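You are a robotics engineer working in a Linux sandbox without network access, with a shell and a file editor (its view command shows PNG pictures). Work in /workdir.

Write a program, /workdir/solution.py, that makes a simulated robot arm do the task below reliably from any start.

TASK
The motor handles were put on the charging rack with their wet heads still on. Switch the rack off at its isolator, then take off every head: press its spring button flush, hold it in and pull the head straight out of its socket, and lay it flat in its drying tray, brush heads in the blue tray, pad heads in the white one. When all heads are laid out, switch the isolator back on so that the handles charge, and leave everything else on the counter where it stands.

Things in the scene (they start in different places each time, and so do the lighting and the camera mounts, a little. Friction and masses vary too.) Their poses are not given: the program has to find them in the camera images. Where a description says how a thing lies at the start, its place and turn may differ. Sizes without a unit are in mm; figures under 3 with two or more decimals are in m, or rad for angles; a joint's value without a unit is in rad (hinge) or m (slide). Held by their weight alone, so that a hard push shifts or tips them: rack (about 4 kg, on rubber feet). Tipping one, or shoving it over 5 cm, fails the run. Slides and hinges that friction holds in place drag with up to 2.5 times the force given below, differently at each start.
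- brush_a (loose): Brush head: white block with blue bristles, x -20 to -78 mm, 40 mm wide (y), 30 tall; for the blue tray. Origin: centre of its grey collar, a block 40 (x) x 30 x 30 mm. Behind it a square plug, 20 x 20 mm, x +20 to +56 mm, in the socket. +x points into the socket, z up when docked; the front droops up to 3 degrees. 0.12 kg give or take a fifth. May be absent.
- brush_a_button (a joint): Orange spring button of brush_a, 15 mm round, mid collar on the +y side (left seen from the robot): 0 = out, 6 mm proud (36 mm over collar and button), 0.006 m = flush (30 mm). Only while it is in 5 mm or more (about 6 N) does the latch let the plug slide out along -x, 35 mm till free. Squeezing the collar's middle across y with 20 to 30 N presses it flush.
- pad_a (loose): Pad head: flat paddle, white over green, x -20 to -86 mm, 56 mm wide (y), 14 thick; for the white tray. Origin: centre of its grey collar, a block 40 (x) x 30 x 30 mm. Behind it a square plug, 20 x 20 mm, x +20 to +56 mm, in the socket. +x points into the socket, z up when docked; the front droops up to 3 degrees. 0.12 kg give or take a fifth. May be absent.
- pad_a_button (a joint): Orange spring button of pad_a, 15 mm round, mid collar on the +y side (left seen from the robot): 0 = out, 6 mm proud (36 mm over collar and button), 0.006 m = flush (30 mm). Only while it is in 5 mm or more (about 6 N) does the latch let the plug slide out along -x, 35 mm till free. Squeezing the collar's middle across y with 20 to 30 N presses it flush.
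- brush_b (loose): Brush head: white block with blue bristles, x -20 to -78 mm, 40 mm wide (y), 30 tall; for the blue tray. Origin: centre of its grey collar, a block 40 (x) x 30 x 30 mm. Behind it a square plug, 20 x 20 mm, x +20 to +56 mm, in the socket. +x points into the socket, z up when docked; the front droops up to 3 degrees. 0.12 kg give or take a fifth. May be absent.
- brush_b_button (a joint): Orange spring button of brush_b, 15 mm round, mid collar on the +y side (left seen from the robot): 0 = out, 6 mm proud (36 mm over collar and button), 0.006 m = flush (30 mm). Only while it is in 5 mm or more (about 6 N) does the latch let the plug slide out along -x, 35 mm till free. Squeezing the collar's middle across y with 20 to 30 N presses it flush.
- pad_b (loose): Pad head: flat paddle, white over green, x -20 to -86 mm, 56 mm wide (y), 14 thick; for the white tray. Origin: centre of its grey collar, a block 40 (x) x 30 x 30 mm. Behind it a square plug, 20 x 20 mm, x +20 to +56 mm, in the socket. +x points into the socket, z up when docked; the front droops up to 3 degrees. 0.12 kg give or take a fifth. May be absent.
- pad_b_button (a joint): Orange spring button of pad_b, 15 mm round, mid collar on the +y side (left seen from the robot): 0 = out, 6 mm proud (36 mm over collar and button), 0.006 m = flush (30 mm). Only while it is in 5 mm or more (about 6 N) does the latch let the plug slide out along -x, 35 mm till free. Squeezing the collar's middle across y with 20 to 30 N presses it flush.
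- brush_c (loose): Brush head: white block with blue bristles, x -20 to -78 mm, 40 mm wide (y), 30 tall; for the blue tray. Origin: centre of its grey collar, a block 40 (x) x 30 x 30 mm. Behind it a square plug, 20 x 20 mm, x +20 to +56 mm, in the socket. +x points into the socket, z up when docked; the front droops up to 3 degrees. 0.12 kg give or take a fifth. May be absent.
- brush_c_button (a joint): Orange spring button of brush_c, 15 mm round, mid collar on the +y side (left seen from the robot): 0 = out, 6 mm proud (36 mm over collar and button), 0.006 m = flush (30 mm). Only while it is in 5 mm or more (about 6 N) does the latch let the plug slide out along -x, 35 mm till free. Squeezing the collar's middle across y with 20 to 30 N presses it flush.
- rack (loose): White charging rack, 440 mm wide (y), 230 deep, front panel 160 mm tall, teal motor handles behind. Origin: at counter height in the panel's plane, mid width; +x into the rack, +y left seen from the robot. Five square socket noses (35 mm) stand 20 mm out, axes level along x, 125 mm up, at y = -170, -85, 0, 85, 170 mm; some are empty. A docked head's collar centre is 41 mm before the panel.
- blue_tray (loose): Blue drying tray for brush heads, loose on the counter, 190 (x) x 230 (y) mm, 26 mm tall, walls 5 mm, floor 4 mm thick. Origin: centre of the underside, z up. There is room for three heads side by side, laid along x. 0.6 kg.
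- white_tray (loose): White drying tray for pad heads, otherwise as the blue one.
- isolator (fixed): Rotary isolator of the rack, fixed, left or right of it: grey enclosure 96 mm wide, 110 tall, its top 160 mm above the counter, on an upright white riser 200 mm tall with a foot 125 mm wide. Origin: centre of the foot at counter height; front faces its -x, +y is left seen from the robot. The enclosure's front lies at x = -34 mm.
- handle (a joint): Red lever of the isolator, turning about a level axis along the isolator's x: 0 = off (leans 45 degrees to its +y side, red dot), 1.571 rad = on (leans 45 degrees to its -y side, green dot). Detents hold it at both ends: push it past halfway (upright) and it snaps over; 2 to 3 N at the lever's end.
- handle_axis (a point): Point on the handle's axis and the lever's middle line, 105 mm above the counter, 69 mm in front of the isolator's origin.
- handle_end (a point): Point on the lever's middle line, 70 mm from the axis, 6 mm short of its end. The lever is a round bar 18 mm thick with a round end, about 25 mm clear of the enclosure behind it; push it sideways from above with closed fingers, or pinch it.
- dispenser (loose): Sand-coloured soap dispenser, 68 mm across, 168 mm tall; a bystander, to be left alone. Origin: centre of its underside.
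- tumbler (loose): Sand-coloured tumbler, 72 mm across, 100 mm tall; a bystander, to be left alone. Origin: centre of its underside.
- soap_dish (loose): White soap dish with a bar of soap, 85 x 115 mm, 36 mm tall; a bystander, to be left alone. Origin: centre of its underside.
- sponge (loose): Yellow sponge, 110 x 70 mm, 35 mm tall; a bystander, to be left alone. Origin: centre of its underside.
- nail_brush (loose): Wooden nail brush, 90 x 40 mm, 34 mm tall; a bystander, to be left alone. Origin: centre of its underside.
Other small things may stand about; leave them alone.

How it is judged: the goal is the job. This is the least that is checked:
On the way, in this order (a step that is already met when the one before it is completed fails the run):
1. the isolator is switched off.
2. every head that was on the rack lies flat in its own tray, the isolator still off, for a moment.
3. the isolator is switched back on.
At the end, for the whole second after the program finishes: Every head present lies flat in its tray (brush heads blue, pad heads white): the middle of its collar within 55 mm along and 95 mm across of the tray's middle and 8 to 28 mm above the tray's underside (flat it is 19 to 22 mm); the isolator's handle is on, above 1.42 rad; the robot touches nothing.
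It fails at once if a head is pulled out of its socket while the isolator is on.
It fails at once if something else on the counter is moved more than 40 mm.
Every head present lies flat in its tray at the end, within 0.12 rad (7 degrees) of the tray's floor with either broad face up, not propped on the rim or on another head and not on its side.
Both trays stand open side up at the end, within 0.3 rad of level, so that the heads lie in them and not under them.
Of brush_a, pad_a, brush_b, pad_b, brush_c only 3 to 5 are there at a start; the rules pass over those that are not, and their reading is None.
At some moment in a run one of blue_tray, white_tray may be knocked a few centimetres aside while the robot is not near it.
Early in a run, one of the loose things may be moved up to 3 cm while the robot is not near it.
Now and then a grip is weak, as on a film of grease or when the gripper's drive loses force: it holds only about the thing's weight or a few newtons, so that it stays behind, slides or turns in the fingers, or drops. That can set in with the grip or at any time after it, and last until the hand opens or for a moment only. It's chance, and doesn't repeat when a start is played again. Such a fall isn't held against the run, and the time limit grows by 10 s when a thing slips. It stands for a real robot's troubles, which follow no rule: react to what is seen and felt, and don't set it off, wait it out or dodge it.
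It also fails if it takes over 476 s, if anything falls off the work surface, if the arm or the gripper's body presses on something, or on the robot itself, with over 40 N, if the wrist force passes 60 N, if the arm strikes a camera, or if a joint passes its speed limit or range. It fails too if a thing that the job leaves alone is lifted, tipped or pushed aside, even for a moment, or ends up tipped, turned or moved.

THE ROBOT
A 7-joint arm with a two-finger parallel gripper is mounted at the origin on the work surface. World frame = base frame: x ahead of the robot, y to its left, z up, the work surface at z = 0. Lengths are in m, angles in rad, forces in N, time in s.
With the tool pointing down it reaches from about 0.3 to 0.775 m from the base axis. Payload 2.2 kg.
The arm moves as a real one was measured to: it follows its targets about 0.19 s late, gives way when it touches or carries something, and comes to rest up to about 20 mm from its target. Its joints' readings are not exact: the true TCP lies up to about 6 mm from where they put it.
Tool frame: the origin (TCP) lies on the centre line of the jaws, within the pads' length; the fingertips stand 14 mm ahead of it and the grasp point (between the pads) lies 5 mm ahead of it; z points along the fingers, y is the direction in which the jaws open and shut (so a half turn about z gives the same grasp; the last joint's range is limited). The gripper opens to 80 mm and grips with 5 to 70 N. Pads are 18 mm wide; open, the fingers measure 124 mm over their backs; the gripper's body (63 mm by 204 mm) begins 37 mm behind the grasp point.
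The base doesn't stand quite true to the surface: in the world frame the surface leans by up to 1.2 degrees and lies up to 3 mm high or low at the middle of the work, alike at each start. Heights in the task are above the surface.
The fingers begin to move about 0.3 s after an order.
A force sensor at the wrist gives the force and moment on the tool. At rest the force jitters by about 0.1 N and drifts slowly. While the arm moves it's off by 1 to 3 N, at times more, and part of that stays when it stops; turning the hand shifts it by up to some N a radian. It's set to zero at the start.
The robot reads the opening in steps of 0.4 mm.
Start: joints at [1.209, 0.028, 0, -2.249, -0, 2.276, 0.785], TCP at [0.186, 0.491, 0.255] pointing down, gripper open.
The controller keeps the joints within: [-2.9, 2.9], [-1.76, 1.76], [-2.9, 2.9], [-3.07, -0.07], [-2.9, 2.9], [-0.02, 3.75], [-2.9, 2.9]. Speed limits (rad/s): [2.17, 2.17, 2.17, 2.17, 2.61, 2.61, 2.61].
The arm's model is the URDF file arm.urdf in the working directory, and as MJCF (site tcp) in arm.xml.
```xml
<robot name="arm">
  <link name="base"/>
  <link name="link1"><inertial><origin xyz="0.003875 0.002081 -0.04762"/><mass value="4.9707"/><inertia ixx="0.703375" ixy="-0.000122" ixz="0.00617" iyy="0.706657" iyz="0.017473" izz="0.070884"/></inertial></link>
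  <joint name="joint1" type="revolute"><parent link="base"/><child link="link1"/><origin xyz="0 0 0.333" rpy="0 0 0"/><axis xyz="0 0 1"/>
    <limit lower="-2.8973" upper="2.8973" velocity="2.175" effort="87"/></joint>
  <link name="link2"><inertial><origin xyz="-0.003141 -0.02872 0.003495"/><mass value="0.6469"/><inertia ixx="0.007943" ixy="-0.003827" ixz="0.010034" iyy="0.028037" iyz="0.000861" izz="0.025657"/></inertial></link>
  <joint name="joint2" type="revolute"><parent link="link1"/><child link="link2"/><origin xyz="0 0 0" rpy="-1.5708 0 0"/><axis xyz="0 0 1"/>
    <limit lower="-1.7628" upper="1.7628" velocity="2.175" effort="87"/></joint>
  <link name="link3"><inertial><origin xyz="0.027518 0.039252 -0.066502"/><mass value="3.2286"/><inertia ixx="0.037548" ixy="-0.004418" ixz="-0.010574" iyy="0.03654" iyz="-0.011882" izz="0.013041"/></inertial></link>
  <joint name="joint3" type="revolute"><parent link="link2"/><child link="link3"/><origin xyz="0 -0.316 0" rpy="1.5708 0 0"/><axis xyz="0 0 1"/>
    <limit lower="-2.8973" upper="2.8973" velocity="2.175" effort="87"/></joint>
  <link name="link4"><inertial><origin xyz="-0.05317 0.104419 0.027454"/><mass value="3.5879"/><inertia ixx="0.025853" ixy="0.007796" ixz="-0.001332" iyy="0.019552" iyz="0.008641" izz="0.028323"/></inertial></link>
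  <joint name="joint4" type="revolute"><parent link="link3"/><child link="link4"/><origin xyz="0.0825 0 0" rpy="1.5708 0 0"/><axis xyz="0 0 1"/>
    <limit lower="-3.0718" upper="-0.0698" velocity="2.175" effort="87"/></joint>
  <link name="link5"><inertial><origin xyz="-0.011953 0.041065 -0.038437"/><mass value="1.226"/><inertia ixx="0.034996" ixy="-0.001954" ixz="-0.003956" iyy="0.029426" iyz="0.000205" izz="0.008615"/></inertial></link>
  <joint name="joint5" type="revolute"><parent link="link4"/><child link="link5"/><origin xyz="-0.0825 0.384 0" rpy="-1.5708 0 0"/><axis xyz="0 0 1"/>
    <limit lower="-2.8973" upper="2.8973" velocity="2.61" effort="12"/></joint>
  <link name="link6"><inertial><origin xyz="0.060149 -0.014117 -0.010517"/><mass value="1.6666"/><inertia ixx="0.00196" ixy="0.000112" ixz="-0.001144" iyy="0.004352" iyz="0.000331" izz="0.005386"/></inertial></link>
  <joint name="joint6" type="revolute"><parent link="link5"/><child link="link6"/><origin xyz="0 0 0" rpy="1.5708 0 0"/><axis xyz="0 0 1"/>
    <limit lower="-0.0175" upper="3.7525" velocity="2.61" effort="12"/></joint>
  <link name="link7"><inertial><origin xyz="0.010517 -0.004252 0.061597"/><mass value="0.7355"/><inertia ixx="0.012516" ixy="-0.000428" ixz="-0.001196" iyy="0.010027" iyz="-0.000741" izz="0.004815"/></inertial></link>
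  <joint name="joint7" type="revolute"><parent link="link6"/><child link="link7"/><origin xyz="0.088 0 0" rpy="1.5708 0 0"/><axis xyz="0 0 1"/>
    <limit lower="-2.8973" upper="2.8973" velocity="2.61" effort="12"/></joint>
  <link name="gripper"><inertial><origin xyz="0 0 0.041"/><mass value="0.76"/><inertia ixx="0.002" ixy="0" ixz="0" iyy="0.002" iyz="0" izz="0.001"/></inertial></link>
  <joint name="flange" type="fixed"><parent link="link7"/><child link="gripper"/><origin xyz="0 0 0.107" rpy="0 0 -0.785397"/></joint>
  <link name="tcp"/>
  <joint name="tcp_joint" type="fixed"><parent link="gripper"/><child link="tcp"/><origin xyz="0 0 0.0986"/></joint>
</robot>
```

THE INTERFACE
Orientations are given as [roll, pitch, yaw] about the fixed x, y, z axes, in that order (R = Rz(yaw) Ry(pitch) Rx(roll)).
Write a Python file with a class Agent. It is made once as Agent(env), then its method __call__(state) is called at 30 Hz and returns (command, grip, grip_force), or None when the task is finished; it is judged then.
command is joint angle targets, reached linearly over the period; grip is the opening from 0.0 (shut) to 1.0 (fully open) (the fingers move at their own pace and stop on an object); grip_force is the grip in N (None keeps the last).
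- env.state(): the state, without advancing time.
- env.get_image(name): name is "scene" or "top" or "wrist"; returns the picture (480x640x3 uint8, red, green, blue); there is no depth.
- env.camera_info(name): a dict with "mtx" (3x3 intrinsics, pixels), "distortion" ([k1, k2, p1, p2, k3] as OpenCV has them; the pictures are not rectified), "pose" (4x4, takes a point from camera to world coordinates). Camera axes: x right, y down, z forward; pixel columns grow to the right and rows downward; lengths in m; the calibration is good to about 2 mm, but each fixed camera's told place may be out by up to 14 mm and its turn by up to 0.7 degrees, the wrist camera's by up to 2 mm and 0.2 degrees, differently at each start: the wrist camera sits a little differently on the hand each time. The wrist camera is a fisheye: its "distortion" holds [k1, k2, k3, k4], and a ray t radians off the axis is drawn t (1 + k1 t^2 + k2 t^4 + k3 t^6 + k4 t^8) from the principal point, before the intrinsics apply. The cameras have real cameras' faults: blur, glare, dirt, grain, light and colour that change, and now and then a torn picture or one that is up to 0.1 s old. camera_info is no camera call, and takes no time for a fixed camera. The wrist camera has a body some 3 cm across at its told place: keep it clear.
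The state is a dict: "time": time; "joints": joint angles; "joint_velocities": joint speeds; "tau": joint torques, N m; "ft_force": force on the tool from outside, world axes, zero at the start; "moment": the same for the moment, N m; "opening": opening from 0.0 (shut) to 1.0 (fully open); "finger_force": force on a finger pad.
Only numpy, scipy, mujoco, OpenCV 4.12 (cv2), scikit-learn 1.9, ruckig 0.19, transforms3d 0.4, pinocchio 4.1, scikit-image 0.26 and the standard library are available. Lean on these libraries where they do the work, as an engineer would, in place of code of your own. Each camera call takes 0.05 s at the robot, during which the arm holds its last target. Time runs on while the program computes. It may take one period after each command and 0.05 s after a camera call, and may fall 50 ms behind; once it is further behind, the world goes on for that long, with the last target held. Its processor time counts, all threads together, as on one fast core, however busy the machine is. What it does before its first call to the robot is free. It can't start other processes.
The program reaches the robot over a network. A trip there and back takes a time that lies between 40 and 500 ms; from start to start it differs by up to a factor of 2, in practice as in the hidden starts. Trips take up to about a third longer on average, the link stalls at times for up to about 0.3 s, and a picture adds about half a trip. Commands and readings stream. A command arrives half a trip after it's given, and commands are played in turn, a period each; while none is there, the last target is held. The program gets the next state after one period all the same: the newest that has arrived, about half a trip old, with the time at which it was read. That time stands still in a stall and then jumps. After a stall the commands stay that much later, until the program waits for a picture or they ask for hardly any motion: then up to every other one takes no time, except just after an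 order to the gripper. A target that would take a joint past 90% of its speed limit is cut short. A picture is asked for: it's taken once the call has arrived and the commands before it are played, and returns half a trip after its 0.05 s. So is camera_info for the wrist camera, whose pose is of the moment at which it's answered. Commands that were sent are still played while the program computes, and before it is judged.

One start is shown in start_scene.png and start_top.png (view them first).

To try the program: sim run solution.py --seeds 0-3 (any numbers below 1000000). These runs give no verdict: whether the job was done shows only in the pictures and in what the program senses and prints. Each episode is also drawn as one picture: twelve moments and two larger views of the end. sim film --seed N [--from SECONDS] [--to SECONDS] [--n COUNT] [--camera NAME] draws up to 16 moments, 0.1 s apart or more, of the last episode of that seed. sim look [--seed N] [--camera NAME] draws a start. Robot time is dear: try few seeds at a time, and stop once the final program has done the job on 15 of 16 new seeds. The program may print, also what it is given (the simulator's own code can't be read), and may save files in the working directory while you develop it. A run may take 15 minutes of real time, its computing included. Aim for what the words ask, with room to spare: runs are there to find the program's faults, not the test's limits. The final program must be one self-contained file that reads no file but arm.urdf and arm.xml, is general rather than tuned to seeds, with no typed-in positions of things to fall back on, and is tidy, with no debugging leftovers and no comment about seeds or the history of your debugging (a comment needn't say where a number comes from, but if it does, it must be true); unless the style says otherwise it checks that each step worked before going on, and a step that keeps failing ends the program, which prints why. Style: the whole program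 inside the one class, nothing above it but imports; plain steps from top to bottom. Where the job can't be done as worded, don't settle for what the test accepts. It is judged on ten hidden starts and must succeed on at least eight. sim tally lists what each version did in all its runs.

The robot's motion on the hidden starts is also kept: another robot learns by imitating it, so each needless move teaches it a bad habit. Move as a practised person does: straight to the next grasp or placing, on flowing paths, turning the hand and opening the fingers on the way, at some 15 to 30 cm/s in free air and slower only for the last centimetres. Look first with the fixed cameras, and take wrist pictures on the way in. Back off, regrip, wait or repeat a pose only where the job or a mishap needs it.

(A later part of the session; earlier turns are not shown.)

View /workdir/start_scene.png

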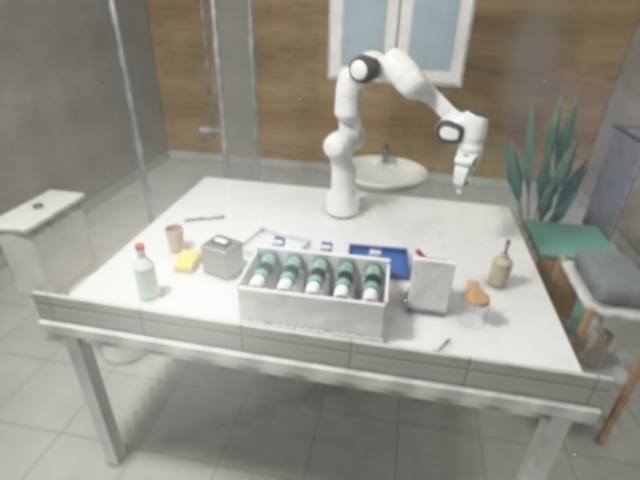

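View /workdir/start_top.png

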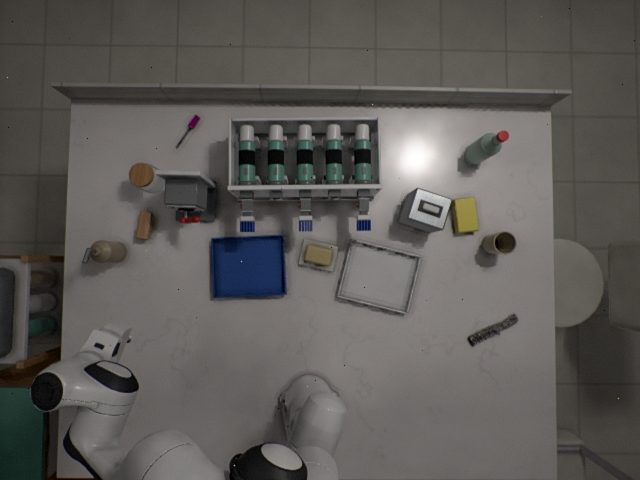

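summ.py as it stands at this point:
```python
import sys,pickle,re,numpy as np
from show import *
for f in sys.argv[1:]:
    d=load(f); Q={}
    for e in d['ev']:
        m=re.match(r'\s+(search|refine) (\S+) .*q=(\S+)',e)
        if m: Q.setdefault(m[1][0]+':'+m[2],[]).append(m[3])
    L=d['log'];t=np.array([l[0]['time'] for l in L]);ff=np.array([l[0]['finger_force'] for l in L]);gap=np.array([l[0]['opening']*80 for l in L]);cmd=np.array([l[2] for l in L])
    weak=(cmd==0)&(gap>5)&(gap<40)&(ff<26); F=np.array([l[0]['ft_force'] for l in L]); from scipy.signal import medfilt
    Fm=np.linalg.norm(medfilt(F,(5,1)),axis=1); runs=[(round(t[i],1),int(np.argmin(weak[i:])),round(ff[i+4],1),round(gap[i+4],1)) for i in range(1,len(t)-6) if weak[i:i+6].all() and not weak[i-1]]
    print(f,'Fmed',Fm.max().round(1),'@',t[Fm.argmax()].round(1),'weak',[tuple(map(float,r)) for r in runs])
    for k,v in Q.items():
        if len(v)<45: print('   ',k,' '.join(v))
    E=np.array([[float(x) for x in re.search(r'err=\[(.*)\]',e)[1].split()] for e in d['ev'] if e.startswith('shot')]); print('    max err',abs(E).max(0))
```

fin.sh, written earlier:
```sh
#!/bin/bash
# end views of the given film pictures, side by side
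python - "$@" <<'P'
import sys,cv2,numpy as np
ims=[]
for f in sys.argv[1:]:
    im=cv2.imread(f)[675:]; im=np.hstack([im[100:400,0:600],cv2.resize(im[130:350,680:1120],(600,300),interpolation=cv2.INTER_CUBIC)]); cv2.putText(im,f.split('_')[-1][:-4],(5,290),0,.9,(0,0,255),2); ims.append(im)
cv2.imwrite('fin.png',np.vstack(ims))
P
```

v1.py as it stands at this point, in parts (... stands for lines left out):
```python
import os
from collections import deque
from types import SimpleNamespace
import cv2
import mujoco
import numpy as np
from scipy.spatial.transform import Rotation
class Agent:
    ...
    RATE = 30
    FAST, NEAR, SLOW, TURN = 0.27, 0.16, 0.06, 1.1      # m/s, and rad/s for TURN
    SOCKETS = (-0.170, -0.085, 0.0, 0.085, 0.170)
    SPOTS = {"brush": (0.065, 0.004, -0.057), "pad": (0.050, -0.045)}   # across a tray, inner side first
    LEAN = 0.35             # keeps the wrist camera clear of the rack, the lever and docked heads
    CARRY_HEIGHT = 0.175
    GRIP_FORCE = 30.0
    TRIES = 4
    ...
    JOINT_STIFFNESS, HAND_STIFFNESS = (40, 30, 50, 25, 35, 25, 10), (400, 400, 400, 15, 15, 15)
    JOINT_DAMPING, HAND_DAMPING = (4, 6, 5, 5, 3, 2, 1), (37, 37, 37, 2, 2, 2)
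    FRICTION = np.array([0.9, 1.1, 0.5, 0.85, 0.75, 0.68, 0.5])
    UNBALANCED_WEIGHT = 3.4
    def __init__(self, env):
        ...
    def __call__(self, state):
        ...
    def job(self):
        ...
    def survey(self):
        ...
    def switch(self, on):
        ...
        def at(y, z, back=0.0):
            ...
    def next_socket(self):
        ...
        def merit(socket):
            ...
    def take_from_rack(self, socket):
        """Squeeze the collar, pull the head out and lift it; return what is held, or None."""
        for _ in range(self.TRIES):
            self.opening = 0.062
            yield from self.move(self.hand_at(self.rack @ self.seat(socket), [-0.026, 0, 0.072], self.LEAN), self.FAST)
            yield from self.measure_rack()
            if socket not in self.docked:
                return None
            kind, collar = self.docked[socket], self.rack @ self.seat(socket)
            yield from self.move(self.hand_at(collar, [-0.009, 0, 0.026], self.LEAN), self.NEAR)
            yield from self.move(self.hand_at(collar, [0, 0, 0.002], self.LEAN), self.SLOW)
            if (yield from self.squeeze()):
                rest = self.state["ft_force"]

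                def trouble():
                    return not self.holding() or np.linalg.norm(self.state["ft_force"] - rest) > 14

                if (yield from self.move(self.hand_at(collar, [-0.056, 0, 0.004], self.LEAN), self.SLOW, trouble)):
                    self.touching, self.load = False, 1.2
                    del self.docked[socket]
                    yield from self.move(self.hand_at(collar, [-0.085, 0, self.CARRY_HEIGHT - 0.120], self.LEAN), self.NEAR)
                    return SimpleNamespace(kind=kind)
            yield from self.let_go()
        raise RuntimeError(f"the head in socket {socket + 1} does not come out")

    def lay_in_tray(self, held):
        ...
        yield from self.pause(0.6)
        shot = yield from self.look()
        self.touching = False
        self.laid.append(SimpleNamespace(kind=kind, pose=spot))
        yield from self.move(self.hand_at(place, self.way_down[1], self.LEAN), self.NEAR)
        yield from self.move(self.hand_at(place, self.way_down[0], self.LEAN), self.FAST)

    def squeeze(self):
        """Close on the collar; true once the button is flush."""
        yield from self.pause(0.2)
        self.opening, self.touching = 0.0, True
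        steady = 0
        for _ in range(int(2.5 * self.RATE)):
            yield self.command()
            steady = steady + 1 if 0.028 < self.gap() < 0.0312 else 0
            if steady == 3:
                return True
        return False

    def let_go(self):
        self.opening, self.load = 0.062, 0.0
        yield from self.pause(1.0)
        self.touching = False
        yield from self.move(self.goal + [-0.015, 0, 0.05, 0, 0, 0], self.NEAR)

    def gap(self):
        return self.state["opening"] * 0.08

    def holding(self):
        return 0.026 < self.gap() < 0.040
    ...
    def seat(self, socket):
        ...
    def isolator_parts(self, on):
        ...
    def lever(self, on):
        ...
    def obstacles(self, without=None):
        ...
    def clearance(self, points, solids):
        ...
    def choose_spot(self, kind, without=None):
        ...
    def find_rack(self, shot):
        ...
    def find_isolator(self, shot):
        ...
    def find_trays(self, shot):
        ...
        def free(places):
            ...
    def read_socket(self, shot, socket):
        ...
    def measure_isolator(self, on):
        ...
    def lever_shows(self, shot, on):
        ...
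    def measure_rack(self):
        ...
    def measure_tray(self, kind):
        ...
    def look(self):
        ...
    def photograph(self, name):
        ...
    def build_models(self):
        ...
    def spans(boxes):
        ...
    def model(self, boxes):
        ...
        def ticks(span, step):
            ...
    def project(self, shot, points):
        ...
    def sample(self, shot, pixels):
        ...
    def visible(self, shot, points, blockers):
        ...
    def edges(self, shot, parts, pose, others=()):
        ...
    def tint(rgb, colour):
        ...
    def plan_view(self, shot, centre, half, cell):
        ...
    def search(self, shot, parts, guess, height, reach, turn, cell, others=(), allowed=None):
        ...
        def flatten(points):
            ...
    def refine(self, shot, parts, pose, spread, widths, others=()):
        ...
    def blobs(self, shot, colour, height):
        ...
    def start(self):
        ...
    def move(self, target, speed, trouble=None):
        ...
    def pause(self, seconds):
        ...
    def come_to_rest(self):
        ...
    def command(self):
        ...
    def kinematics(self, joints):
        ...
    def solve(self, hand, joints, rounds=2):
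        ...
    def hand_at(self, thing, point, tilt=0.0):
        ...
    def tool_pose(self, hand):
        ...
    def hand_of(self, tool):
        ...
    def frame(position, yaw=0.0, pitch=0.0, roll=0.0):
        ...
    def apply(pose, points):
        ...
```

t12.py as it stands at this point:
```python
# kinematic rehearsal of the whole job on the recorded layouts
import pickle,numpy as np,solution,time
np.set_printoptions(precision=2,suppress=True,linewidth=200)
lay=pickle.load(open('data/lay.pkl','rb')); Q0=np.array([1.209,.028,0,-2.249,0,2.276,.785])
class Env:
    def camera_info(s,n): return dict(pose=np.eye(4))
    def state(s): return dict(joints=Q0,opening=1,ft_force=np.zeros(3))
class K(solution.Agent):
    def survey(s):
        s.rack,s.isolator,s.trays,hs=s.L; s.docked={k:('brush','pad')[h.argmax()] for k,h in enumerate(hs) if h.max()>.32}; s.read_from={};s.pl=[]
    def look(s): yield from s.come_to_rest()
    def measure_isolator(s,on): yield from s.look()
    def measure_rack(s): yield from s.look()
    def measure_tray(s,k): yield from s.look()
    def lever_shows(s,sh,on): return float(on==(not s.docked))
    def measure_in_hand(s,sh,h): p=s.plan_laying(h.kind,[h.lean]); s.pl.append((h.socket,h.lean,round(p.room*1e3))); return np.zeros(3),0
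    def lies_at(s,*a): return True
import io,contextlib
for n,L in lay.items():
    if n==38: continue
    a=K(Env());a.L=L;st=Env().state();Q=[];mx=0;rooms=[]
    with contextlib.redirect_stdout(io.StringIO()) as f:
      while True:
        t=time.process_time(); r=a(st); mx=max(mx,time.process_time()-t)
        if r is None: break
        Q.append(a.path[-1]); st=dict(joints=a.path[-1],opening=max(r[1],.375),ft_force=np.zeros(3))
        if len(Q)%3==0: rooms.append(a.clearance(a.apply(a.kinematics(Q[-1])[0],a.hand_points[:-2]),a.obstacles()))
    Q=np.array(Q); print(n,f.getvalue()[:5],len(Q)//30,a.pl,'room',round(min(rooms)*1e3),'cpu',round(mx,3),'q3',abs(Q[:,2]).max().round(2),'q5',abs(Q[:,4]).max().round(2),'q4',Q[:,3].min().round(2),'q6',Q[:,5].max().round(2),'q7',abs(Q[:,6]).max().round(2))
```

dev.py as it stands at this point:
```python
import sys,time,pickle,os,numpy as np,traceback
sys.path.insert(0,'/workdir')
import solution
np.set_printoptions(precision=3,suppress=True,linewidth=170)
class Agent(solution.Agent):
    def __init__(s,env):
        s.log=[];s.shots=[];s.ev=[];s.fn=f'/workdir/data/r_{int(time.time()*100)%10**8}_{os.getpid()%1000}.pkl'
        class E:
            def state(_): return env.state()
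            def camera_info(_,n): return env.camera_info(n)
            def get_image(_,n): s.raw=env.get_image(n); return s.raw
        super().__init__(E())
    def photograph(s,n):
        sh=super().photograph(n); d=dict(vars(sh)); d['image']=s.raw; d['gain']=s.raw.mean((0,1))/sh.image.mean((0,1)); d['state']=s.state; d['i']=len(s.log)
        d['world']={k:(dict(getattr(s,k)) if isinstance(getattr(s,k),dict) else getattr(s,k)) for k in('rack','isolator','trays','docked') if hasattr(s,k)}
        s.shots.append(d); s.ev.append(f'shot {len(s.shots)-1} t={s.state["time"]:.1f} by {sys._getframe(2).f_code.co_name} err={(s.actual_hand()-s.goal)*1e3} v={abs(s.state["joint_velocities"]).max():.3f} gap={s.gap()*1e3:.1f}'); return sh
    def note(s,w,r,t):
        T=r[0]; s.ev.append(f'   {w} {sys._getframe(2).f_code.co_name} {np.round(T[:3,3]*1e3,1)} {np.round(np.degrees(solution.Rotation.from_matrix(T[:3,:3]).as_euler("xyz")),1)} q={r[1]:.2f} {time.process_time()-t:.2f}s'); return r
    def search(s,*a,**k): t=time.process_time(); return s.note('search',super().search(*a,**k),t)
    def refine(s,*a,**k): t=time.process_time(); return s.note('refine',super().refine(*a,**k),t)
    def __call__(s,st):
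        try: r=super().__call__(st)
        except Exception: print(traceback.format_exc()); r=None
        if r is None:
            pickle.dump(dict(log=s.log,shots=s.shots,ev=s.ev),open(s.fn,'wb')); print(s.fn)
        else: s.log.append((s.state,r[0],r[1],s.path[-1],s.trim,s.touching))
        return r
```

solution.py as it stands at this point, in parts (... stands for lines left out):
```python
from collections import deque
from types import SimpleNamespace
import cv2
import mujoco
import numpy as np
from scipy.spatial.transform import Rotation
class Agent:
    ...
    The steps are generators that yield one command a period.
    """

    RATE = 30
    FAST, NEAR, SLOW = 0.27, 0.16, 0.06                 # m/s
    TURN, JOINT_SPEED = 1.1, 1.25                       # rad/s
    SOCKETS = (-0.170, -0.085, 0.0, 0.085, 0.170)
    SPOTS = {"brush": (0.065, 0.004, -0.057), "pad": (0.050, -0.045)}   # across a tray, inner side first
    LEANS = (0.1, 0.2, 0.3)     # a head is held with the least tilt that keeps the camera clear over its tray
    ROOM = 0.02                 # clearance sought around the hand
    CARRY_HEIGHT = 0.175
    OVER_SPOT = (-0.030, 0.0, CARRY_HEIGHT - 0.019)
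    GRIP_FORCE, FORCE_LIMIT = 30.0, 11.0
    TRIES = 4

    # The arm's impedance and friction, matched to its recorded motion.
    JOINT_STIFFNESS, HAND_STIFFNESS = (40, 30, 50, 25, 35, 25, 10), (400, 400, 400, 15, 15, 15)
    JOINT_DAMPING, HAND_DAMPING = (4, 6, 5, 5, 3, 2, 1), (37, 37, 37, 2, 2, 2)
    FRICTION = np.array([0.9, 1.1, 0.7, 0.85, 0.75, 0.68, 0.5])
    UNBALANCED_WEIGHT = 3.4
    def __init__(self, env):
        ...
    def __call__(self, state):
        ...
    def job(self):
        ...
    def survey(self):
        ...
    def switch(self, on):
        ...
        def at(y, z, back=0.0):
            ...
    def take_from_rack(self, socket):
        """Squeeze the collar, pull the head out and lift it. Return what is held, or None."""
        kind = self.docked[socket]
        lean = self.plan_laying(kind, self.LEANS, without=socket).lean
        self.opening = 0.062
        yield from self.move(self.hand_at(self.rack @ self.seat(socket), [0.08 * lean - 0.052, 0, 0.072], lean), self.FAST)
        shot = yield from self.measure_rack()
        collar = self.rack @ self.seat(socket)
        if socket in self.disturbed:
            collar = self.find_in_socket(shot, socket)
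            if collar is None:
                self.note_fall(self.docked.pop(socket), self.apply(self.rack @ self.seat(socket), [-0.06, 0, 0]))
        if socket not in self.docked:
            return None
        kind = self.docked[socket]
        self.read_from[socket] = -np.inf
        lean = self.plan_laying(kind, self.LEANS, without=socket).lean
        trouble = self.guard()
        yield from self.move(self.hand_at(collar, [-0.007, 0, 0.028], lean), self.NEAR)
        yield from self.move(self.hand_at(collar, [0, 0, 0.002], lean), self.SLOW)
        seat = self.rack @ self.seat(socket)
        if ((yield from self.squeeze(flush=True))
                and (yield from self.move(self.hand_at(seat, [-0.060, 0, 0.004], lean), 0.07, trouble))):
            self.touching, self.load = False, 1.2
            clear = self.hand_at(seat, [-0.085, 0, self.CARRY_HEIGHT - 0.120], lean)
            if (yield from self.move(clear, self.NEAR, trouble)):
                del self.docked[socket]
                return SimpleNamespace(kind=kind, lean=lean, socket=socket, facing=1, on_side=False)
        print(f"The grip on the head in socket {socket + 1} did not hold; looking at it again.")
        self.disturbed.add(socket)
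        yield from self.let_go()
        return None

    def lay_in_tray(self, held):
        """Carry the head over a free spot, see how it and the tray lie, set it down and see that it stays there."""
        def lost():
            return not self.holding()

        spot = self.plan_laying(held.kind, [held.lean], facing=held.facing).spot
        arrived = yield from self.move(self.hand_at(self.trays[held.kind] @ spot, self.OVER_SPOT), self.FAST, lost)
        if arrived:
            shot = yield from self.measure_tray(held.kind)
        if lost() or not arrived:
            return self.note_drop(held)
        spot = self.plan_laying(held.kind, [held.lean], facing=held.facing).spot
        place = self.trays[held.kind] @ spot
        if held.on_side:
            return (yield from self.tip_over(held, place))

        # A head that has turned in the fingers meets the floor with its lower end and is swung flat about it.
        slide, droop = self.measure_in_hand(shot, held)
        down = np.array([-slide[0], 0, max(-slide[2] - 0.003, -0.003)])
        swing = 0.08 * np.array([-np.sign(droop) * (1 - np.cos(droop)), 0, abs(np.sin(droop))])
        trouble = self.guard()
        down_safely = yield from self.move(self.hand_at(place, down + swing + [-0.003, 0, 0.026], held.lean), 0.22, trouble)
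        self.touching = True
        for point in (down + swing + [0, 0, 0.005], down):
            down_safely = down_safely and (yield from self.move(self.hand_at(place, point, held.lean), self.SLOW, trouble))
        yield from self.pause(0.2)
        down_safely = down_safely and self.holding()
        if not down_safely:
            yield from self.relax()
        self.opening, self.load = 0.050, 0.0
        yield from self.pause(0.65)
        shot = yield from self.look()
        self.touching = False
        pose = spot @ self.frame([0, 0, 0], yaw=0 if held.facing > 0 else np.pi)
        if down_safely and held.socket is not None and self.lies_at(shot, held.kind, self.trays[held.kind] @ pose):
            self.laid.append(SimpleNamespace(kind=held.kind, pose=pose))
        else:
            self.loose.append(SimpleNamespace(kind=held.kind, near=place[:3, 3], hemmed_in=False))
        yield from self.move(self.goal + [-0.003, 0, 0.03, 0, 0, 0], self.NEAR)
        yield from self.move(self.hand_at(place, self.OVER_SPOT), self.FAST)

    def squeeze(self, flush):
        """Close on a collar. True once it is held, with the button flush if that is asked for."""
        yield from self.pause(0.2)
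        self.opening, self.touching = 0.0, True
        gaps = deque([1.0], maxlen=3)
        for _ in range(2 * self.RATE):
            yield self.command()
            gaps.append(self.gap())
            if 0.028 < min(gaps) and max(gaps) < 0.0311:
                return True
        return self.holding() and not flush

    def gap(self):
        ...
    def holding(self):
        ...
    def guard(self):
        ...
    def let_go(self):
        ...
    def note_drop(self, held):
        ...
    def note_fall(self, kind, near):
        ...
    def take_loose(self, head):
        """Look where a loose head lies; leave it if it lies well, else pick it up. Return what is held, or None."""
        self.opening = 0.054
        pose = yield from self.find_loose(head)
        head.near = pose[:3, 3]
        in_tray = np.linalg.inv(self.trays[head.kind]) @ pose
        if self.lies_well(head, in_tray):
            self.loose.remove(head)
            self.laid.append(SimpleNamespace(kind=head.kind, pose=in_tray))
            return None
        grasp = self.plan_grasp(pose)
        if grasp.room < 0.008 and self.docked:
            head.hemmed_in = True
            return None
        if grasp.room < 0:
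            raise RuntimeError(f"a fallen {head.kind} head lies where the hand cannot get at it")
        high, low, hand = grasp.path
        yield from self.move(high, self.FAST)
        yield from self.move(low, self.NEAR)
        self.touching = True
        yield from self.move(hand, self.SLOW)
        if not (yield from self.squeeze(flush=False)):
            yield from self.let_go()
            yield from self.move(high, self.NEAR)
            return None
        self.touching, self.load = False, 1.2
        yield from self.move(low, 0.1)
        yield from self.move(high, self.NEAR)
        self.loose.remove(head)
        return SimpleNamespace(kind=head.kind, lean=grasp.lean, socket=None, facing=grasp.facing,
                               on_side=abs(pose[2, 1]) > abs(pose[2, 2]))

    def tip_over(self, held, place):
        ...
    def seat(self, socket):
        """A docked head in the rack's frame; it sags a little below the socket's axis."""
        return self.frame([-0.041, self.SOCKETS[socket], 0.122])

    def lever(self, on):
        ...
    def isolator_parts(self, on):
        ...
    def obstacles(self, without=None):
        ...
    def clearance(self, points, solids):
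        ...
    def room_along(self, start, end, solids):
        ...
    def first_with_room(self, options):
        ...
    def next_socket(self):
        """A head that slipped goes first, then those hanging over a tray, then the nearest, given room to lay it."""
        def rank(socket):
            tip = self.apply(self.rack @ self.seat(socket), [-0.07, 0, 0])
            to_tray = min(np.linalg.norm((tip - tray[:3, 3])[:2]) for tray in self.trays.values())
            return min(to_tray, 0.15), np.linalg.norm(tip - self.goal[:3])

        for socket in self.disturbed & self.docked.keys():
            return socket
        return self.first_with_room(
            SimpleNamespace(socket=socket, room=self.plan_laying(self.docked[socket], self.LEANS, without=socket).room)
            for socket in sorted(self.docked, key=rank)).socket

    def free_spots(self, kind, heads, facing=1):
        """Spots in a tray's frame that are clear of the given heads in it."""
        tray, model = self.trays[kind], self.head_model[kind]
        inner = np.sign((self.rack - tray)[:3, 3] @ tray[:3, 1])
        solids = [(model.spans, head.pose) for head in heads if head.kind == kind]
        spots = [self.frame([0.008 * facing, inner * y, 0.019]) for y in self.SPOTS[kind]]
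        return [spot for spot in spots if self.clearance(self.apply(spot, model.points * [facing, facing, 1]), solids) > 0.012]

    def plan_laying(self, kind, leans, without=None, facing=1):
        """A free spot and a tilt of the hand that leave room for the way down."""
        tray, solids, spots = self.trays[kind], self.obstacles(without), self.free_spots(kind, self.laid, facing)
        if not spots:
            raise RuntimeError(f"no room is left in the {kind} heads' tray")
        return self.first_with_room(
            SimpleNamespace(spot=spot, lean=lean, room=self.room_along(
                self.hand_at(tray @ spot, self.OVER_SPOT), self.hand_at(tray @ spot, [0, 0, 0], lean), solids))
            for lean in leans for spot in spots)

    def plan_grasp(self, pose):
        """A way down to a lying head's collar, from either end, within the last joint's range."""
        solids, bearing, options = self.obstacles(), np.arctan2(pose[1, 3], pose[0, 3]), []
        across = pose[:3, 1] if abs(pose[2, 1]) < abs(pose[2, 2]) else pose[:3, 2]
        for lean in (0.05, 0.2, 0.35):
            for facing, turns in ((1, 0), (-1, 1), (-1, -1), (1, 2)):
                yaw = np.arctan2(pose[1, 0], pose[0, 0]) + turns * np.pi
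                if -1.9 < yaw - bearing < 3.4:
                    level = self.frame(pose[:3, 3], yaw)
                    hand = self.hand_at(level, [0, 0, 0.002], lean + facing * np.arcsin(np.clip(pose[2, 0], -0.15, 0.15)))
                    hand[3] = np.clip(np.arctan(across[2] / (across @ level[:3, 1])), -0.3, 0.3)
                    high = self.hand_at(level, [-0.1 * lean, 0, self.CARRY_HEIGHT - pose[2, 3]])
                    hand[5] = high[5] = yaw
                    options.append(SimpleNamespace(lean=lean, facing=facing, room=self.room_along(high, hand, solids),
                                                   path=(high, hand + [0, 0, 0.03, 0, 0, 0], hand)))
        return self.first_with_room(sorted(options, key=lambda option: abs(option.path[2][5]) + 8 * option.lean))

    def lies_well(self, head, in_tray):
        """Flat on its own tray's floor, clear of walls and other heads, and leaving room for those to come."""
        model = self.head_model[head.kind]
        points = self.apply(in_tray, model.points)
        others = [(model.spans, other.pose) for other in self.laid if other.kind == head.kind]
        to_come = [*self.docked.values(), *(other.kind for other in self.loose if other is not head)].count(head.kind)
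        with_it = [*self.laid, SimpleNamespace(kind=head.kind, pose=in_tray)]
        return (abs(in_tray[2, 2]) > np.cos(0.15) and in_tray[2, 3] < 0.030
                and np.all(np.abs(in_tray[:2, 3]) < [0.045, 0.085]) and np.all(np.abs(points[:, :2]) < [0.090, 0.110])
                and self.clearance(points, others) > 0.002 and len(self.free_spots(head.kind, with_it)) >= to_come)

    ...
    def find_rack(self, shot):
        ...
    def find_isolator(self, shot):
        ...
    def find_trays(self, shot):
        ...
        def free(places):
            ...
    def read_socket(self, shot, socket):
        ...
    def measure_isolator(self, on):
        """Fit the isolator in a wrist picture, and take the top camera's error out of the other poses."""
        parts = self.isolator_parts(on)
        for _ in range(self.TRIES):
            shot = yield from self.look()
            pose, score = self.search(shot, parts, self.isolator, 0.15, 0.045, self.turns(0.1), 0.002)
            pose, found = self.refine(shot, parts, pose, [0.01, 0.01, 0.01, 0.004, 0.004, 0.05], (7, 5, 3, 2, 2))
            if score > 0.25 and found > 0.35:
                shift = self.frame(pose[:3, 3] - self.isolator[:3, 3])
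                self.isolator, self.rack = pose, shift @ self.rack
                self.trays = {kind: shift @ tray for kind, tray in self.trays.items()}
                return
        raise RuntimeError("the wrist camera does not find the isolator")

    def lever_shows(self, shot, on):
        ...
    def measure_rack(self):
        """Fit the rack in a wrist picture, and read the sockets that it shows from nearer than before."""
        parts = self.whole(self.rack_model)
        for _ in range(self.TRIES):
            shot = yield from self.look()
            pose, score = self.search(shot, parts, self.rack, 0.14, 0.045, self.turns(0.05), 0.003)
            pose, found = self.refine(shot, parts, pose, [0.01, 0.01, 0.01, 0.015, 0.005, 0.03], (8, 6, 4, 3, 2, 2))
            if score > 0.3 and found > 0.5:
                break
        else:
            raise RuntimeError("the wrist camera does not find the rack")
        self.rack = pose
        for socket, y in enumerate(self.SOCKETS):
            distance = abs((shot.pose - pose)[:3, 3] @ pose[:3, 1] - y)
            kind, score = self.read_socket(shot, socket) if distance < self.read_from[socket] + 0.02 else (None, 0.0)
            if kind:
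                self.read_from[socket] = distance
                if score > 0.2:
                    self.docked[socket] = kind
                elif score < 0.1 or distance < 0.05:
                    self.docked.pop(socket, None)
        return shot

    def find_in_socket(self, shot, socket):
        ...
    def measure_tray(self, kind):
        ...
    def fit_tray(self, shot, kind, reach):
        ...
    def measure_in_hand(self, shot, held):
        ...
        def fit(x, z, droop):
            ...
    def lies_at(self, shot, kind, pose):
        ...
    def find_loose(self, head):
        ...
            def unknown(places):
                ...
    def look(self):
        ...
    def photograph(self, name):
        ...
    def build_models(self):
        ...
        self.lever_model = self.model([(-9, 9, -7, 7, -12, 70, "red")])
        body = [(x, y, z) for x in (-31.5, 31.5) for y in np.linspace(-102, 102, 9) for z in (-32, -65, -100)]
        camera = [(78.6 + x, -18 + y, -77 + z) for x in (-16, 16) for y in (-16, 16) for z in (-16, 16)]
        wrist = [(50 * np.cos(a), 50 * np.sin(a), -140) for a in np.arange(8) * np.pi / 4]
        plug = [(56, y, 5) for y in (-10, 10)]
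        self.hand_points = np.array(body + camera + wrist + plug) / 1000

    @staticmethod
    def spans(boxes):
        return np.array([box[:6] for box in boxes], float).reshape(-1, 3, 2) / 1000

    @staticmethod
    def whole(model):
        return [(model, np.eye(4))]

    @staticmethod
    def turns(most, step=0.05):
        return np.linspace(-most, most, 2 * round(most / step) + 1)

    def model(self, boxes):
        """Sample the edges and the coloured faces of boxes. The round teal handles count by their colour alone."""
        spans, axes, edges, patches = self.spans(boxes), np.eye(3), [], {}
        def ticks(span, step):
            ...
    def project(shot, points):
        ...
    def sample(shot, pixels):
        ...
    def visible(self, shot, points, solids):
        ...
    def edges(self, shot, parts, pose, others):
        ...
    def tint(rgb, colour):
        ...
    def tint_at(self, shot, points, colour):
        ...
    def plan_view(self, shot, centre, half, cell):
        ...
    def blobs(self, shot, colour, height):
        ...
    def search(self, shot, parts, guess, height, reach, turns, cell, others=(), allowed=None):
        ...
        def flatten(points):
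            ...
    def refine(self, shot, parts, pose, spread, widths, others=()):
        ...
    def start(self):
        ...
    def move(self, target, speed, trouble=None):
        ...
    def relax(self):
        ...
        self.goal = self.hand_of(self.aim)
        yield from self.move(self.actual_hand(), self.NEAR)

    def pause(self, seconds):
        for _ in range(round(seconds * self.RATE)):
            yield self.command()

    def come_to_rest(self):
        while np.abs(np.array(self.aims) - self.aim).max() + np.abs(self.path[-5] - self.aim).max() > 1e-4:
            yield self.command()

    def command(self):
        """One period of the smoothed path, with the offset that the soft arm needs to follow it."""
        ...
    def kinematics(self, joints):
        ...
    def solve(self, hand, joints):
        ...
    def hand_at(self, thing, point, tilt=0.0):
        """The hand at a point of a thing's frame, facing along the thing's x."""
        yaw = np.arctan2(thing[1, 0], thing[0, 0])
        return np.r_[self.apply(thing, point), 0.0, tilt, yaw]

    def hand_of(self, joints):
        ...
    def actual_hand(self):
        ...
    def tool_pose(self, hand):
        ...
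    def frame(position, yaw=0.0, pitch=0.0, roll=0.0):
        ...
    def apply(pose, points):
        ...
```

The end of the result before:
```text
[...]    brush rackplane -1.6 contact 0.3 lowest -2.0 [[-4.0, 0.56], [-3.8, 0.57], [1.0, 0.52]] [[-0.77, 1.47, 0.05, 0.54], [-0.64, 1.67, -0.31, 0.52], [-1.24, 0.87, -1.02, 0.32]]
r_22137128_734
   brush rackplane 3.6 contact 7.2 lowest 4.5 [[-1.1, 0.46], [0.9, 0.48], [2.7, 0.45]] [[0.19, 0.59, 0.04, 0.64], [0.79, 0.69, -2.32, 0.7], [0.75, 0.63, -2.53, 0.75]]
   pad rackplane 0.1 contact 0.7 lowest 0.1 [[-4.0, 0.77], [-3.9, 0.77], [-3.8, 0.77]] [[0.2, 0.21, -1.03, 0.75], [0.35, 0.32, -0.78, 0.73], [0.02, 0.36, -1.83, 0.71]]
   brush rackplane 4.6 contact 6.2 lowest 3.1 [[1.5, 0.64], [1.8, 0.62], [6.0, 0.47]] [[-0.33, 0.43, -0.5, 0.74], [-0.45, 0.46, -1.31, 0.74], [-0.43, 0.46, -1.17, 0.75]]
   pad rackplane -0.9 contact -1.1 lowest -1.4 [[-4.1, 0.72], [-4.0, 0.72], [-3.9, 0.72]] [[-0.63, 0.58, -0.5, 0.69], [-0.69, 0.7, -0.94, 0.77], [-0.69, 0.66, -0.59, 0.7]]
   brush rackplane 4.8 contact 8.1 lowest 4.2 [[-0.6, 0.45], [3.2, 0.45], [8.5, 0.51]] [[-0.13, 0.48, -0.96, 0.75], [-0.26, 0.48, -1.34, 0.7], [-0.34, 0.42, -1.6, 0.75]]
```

```bash
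cd /workdir; cat > ed.py <<'E'
def edit(pairs,fn='solution.py'):
    s=open(fn).read()
    for a,b in pairs:
        assert s.count(a)==1,(s.count(a),a)
        s=s.replace(a,b)
    open(fn,'w').write(s)
E
python - <<'E'
from ed import edit
s=open('solution.py').read()
sq=s[s.index('    def squeeze('):s.index('    def gap(')]
edit([
('''SPOTS = {"brush": (0.065, 0.004, -0.057), "pad": (0.050, -0.045)}   # across a tray, inner side first
    LEANS = (0.1, 0.2, 0.3)     # a head is held with the least tilt that keeps the camera clear over its tray
''','''# Across a tray, toward the rack's middle: that keeps the wide hand away from what stands on the outer side.
    SPOTS = {"brush": (0.068, 0.014, -0.040), "pad": (0.062, -0.014)}
'''),
('''        lean = self.plan_laying(kind, self.LEANS, without=socket).lean
        self.opening = 0.062''','''        lean = self.plan_laying(kind, socket=socket).lean
        self.opening = 0.062'''),
('''        lean = self.plan_laying(kind, self.LEANS, without=socket).lean
        trouble''','''        lean = self.plan_laying(kind, socket=socket).lean
        trouble'''),
('''spot = self.plan_laying(held.kind, [held.lean], facing=held.facing).spot
        arrived''','''spot = self.plan_laying(held.kind, held=held).spot
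        arrived'''),
('self.plan_laying(held.kind, [held.lean], facing=held.facing).spot','self.plan_laying(held.kind, held=held).spot'),
('self.plan_laying(self.docked[socket], self.LEANS, without=socket).room','self.plan_laying(self.docked[socket], socket=socket).room'),
('''    def plan_laying(self, kind, leans, without=None, facing=1):
        """A free spot and a tilt of the hand that leave room for the way down."""
        tray, solids, spots = self.trays[kind], self.obstacles(without), self.free_spots(kind, self.laid, facing)
        if not spots:
            raise RuntimeError(f"no room is left in the {kind} heads' tray")
''','''    def plan_laying(self, kind, socket=None, held=None):
        """For the head in a socket or the one held: a free spot, and a tilt of the hand that leaves room on the way down.
        Tilting draws the camera back over the tray, but near the base it brings the wrist to its singularity."""
        tray, solids = self.trays[kind], self.obstacles(without=socket)
        least = np.clip(np.linalg.norm(tray[:2, 3]) - 0.36, 0.1, 0.2)
        leans = [held.lean] if held else [least, least + 0.08, least + 0.16]
        spots = self.free_spots(kind, self.laid, held.facing if held else 1)
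        if not spots:
            raise RuntimeError(f"no room is left in the {kind} heads' tray")
        # Filling from the left keeps the fingers away from the buttons of the heads already there.
        needed = self.waiting(kind) + bool(held)
        spots[:needed] = sorted(spots[:needed], key=lambda spot: -spot[1, 3])
'''),
('''    def free_spots(''','''    def waiting(self, kind):
        return [*self.docked.values(), *(head.kind for head in self.loose)].count(kind)

    def free_spots('''),
('''        to_come = [*self.docked.values(), *(other.kind for other in self.loose if other is not head)].count(head.kind)
''','''        to_come = self.waiting(head.kind) - 1
'''),
('solids) > 0.012]','solids) > 0.008]'),
('"""A docked head in the rack\'s frame; it sags a little below the socket\'s axis."""','"""A docked head in the rack\'s frame; it droops a little below the socket\'s axis."""'),
('self.SOCKETS[socket], 0.122])','self.SOCKETS[socket], 0.124])'),
('self.CARRY_HEIGHT - 0.120','self.CARRY_HEIGHT - 0.122'),
('[-0.060, 0, 0.004]','[-0.060, 0, 0.003]'),
('max(-slide[2] - 0.003, -0.003)','max(-slide[2], 0.001) - 0.002'),
('self.opening, self.load = 0.050, 0.0','self.opening, self.load = 0.047, 0.0'),
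(sq,'''    def squeeze(self):
        """Close on a collar, a second time if the first grip is weak. True once the button is flush in a firm grip."""
        yield from self.pause(0.2)
        self.touching = True
        for attempt in range(2):
            if attempt:
                print("The grip is weak; gripping again.")
                self.opening = 0.046
                yield from self.wait_for(lambda: self.gap() > 0.040, 1.5)
            self.opening = 0.0
            yield from self.wait_for(lambda: self.gap() < 0.038, 2.5)
            if (yield from self.wait_for(lambda: 0.028 < self.gap() < 0.0311 and self.state["finger_force"] > 15, 0.4)):
                return True
            if not self.holding():
                break
        return False

'''),
('self.squeeze(flush=True)','self.squeeze()'),('self.squeeze(flush=False)','self.squeeze()'),
('''    def come_to_rest(''','''    def wait_for(self, condition, seconds):
        """Hold still until the condition is met, for at most so long by the robot's clock."""
        deadline = self.state["time"] + seconds
        while not condition() and self.state["time"] < deadline:
            yield self.command()
        return condition()

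    def come_to_rest('''),
('''            pose, score = self.search(shot, parts, self.rack, 0.14, 0.045, self.turns(0.05), 0.003)
''','''            level = self.frame(self.rack[:3, 3], self.heading(self.rack), roll=self.rack[2, 1])
            pose, score = self.search(shot, parts, level, 0.14, 0.045, self.turns(0.05), 0.003)
'''),
('''        self.rack = pose
        for socket, y''','''        self.rack = pose
        for tray in self.trays.values():    # the rack's roll shows how the counter leans
            tray[2, 3] = pose[2, 3] + pose[2, 1] * ((tray - pose)[:3, 3] @ pose[:3, 1])
        for socket, y'''),
('''        yaw = np.arctan2(thing[1, 0], thing[0, 0])
        return np.r_[self.apply(thing, point), 0.0, tilt, yaw]''','''        return np.r_[self.apply(thing, point), 0.0, tilt, self.heading(thing)]'''),
('yaw = np.arctan2(pose[1, 0], pose[0, 0]) + turns','yaw = self.heading(pose) + turns'),
('''    @staticmethod
    def apply(''','''    @staticmethod
    def heading(pose):
        return np.arctan2(pose[1, 0], pose[0, 0])

    @staticmethod
    def apply('''),
])
edit([("s.plan_laying(h.kind,[h.lean]); s.pl.append((h.socket,h.lean,","s.plan_laying(h.kind,held=h); s.pl.append((h.socket,round(float(h.lean),2),"),("dict(joints=Q0,opening=1,","dict(time=0,finger_force=30,joints=Q0,opening=1,"),("dict(joints=a.path[-1],","dict(time=len(Q)/30,finger_force=30,joints=a.path[-1],")],'t12.py')
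edit([("dict(getattr(s,k)) if isinstance(getattr(s,k),dict) else getattr(s,k)","__import__('copy').deepcopy(getattr(s,k))"),("if hasattr(s,k)}","if hasattr(s,k)}; d['laid']=list(s.laid); d['loose']=__import__('copy').deepcopy(s.loose)")],'dev.py')
E
OMP_NUM_THREADS=1 python t12.py | sed 's/\[.*\]//' | awk '{print $1,$2,$5,$9,$11,$13,$15}' | column -c 170
cat > drop.py <<'E'
import sys; sys.path.insert(0,'/workdir')
import dev,numpy as np
class Agent(dev.Agent):
    """Test harness: lets go of heads at chosen distances along the way."""
    PLAN={1:0.25,2:0.018,4:0.075,6:-1}
    def __init__(s,env): super().__init__(env); s.n=0; s.dist=None; s.openfor=0
    def squeeze(s):
        r=yield from super().squeeze()
        if r: s.n+=1; s.dist=0; s.p=s.path[-1]
        return r
    def __call__(s,st):
        r=super().__call__(st)
        if r is None: return r
        if s.dist is not None and s.n in s.PLAN:
            s.dist+=np.linalg.norm(s.hand_of(s.path[-1])[:3]-s.hand_of(s.path[-2])[:3]); D=s.PLAN[s.n]
            if (D>0 and s.dist>D) or (s.dist>.15 and s.goal[2]<.16): s.dist=None; s.openfor=10; print('  [test] drop',s.n,round(st['time'],1))
        if s.openfor: s.openfor-=1; return r[0],max(r[1],.55),r[2]
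        return r
E
sim run drop.py --seeds 2,3 | tee out.txt; python summ.py $(grep -o '/workdir/data/r_.*' out.txt); ./fin.sh $(grep -o '/workdir/pics.*' out.txt)
```

View /workdir/fin.png

```text
seed 2: ran (207.94 s, 28.05 s of it while the program computed)
  peaks (forces smoothed over 0.04 s; joint_speed as a share of its limit): {'wrist_N': 25.08, 'joint_speed': 0.49}
  printed:
      [test] drop 1 13.5
      [test] drop 2 22.9
    A brush head fell.
      [test] drop 4 42.0
    A brush head fell.
    The grip is weak; gripping again.
    The grip is weak; gripping again.
    The grip is weak; gripping again.
    The grip is weak; gripping again.
    The grip is weak; gripping again.
    The grip is weak; gripping again.
    The grip is weak; gripping again.
    The grip is weak; gripping again.
    The grip is weak; gripping again.
    The grip is weak; gripping again.
    The grip is weak; gripping again.
    The grip is weak; gripping again.
    The grip is weak; gripping again.
    The grip is weak; gripping again.
    The grip is weak; gripping again.
    Stopped: the heads keep slipping or do not come to lie flat
    /workdir/data/r_22183704_676.pkl
seed 3: ran (219.2 s, 25.38 s of it while the program computed)
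  peaks (forces smoothed over 0.04 s; joint_speed as a share of its limit): {'wrist_N': 35.22, 'joint_speed': 0.5}
  printed:
      [test] drop 1 13.1
    A pad head fell.
      [test] drop 2 21.3
    A pad head fell.
      [test] drop 4 42.4
    A pad head fell.
      [test] drop 6 64.6
    Stopped: the heads keep slipping or do not come to lie flat
    /workdir/data/r_22183701_677.pkl
seed 2 drawn, picture: /workdir/pics/film_10_2.png
seed 3 drawn, picture: /workdir/pics/film_10_3.png
2 run
/workdir/data/r_22183704_676.pkl Fmed 24.7 @ 41.1 weak [(2.5, 10.0, 0.0, 22.2)]
    s:find_rack 0.78
    r:find_rack 0.83
    s:find_isolator 0.67 0.19
    s:find_trays 1.00 0.44
    s:read_socket 0.44 0.44 0.52 0.44 0.53 0.31 0.41 0.39
    s:measure_isolator 0.42
    r:measure_isolator 0.38
    s:measure_rack 0.66
    r:measure_rack 0.72
    s:fit_tray 0.87 0.89 0.97 0.82 0.93 0.94 0.91 0.81 0.95 0.92 0.91 0.92 0.91 0.91 0.90 0.91 0.90 0.91 0.90 0.90 0.90 0.91 0.92
    r:fit_tray 0.44 0.43 0.49 0.52 0.49 0.57 0.50 0.52 0.45 0.34 0.35 0.38 0.37 0.36 0.35 0.39 0.39 0.37 0.36 0.42 0.38 0.42 0.43
    r:fit 0.20 0.21 0.20 0.26 0.26 0.27 0.33 0.24 0.29 0.23 0.21 0.25 0.27 0.21 0.43 0.29 0.24 0.25 0.27 0.23 0.27 0.35 0.26 0.23 0.26 0.27 0.20 0.24 0.27 0.69
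    r:find_loose 0.71 0.85 0.83 0.82 0.74 0.80 0.86 0.83 0.84 0.84 0.83 0.86 0.83 0.82 0.82 0.85 0.86 0.86 0.82
    max err [2.449 3.082 1.336 3.522 3.597 7.735]
/workdir/data/r_22183701_677.pkl Fmed 32.3 @ 98.8 weak [(2.3, 10.0, 0.0, 23.7), (22.4, 11.0, 0.0, 26.8), (65.7, 10.0, 0.0, 26.8), (165.0, 14.0, 16.8, 29.8)]
    s:find_rack 0.74
    r:find_rack 0.86
    s:find_isolator 0.63 0.15
    s:find_trays 0.78 0.61
    s:read_socket 0.53 0.43 0.53 0.53 0.51 0.35 0.44 0.46 0.43 0.43 0.41 0.39 0.46 0.44 0.37
    s:measure_isolator 0.64
    r:measure_isolator 0.78
    s:measure_rack 0.64 0.78 0.76 0.77 0.78
    r:measure_rack 0.80 0.83 0.82 0.81 0.81
    r:find_loose 0.72 0.78 0.29 0.64 0.65 0.93 0.77 0.74 0.93 0.80 0.82 0.92 0.71 0.81 0.90
    s:fit_tray 0.95 0.88 0.80 0.56 0.46 0.47 0.95 0.84 0.54 0.33 0.54 0.40 0.95 0.85 0.54 0.44 0.58 0.33 0.97 0.85 0.58 0.32 0.55 0.37 0.97 0.83
    r:fit_tray 0.49 0.58 0.53 0.53 0.59 0.55 0.66 0.46 0.68 0.53 0.67 0.65 0.66 0.49 0.56 0.38 0.66 0.39 0.65 0.52 0.58 0.41 0.73 0.60 0.60 0.48
    r:lies_at 0.50 0.78
    max err [ 2.355  8.587 20.187 23.136 23.561  9.905]
bash: column: command not found
```

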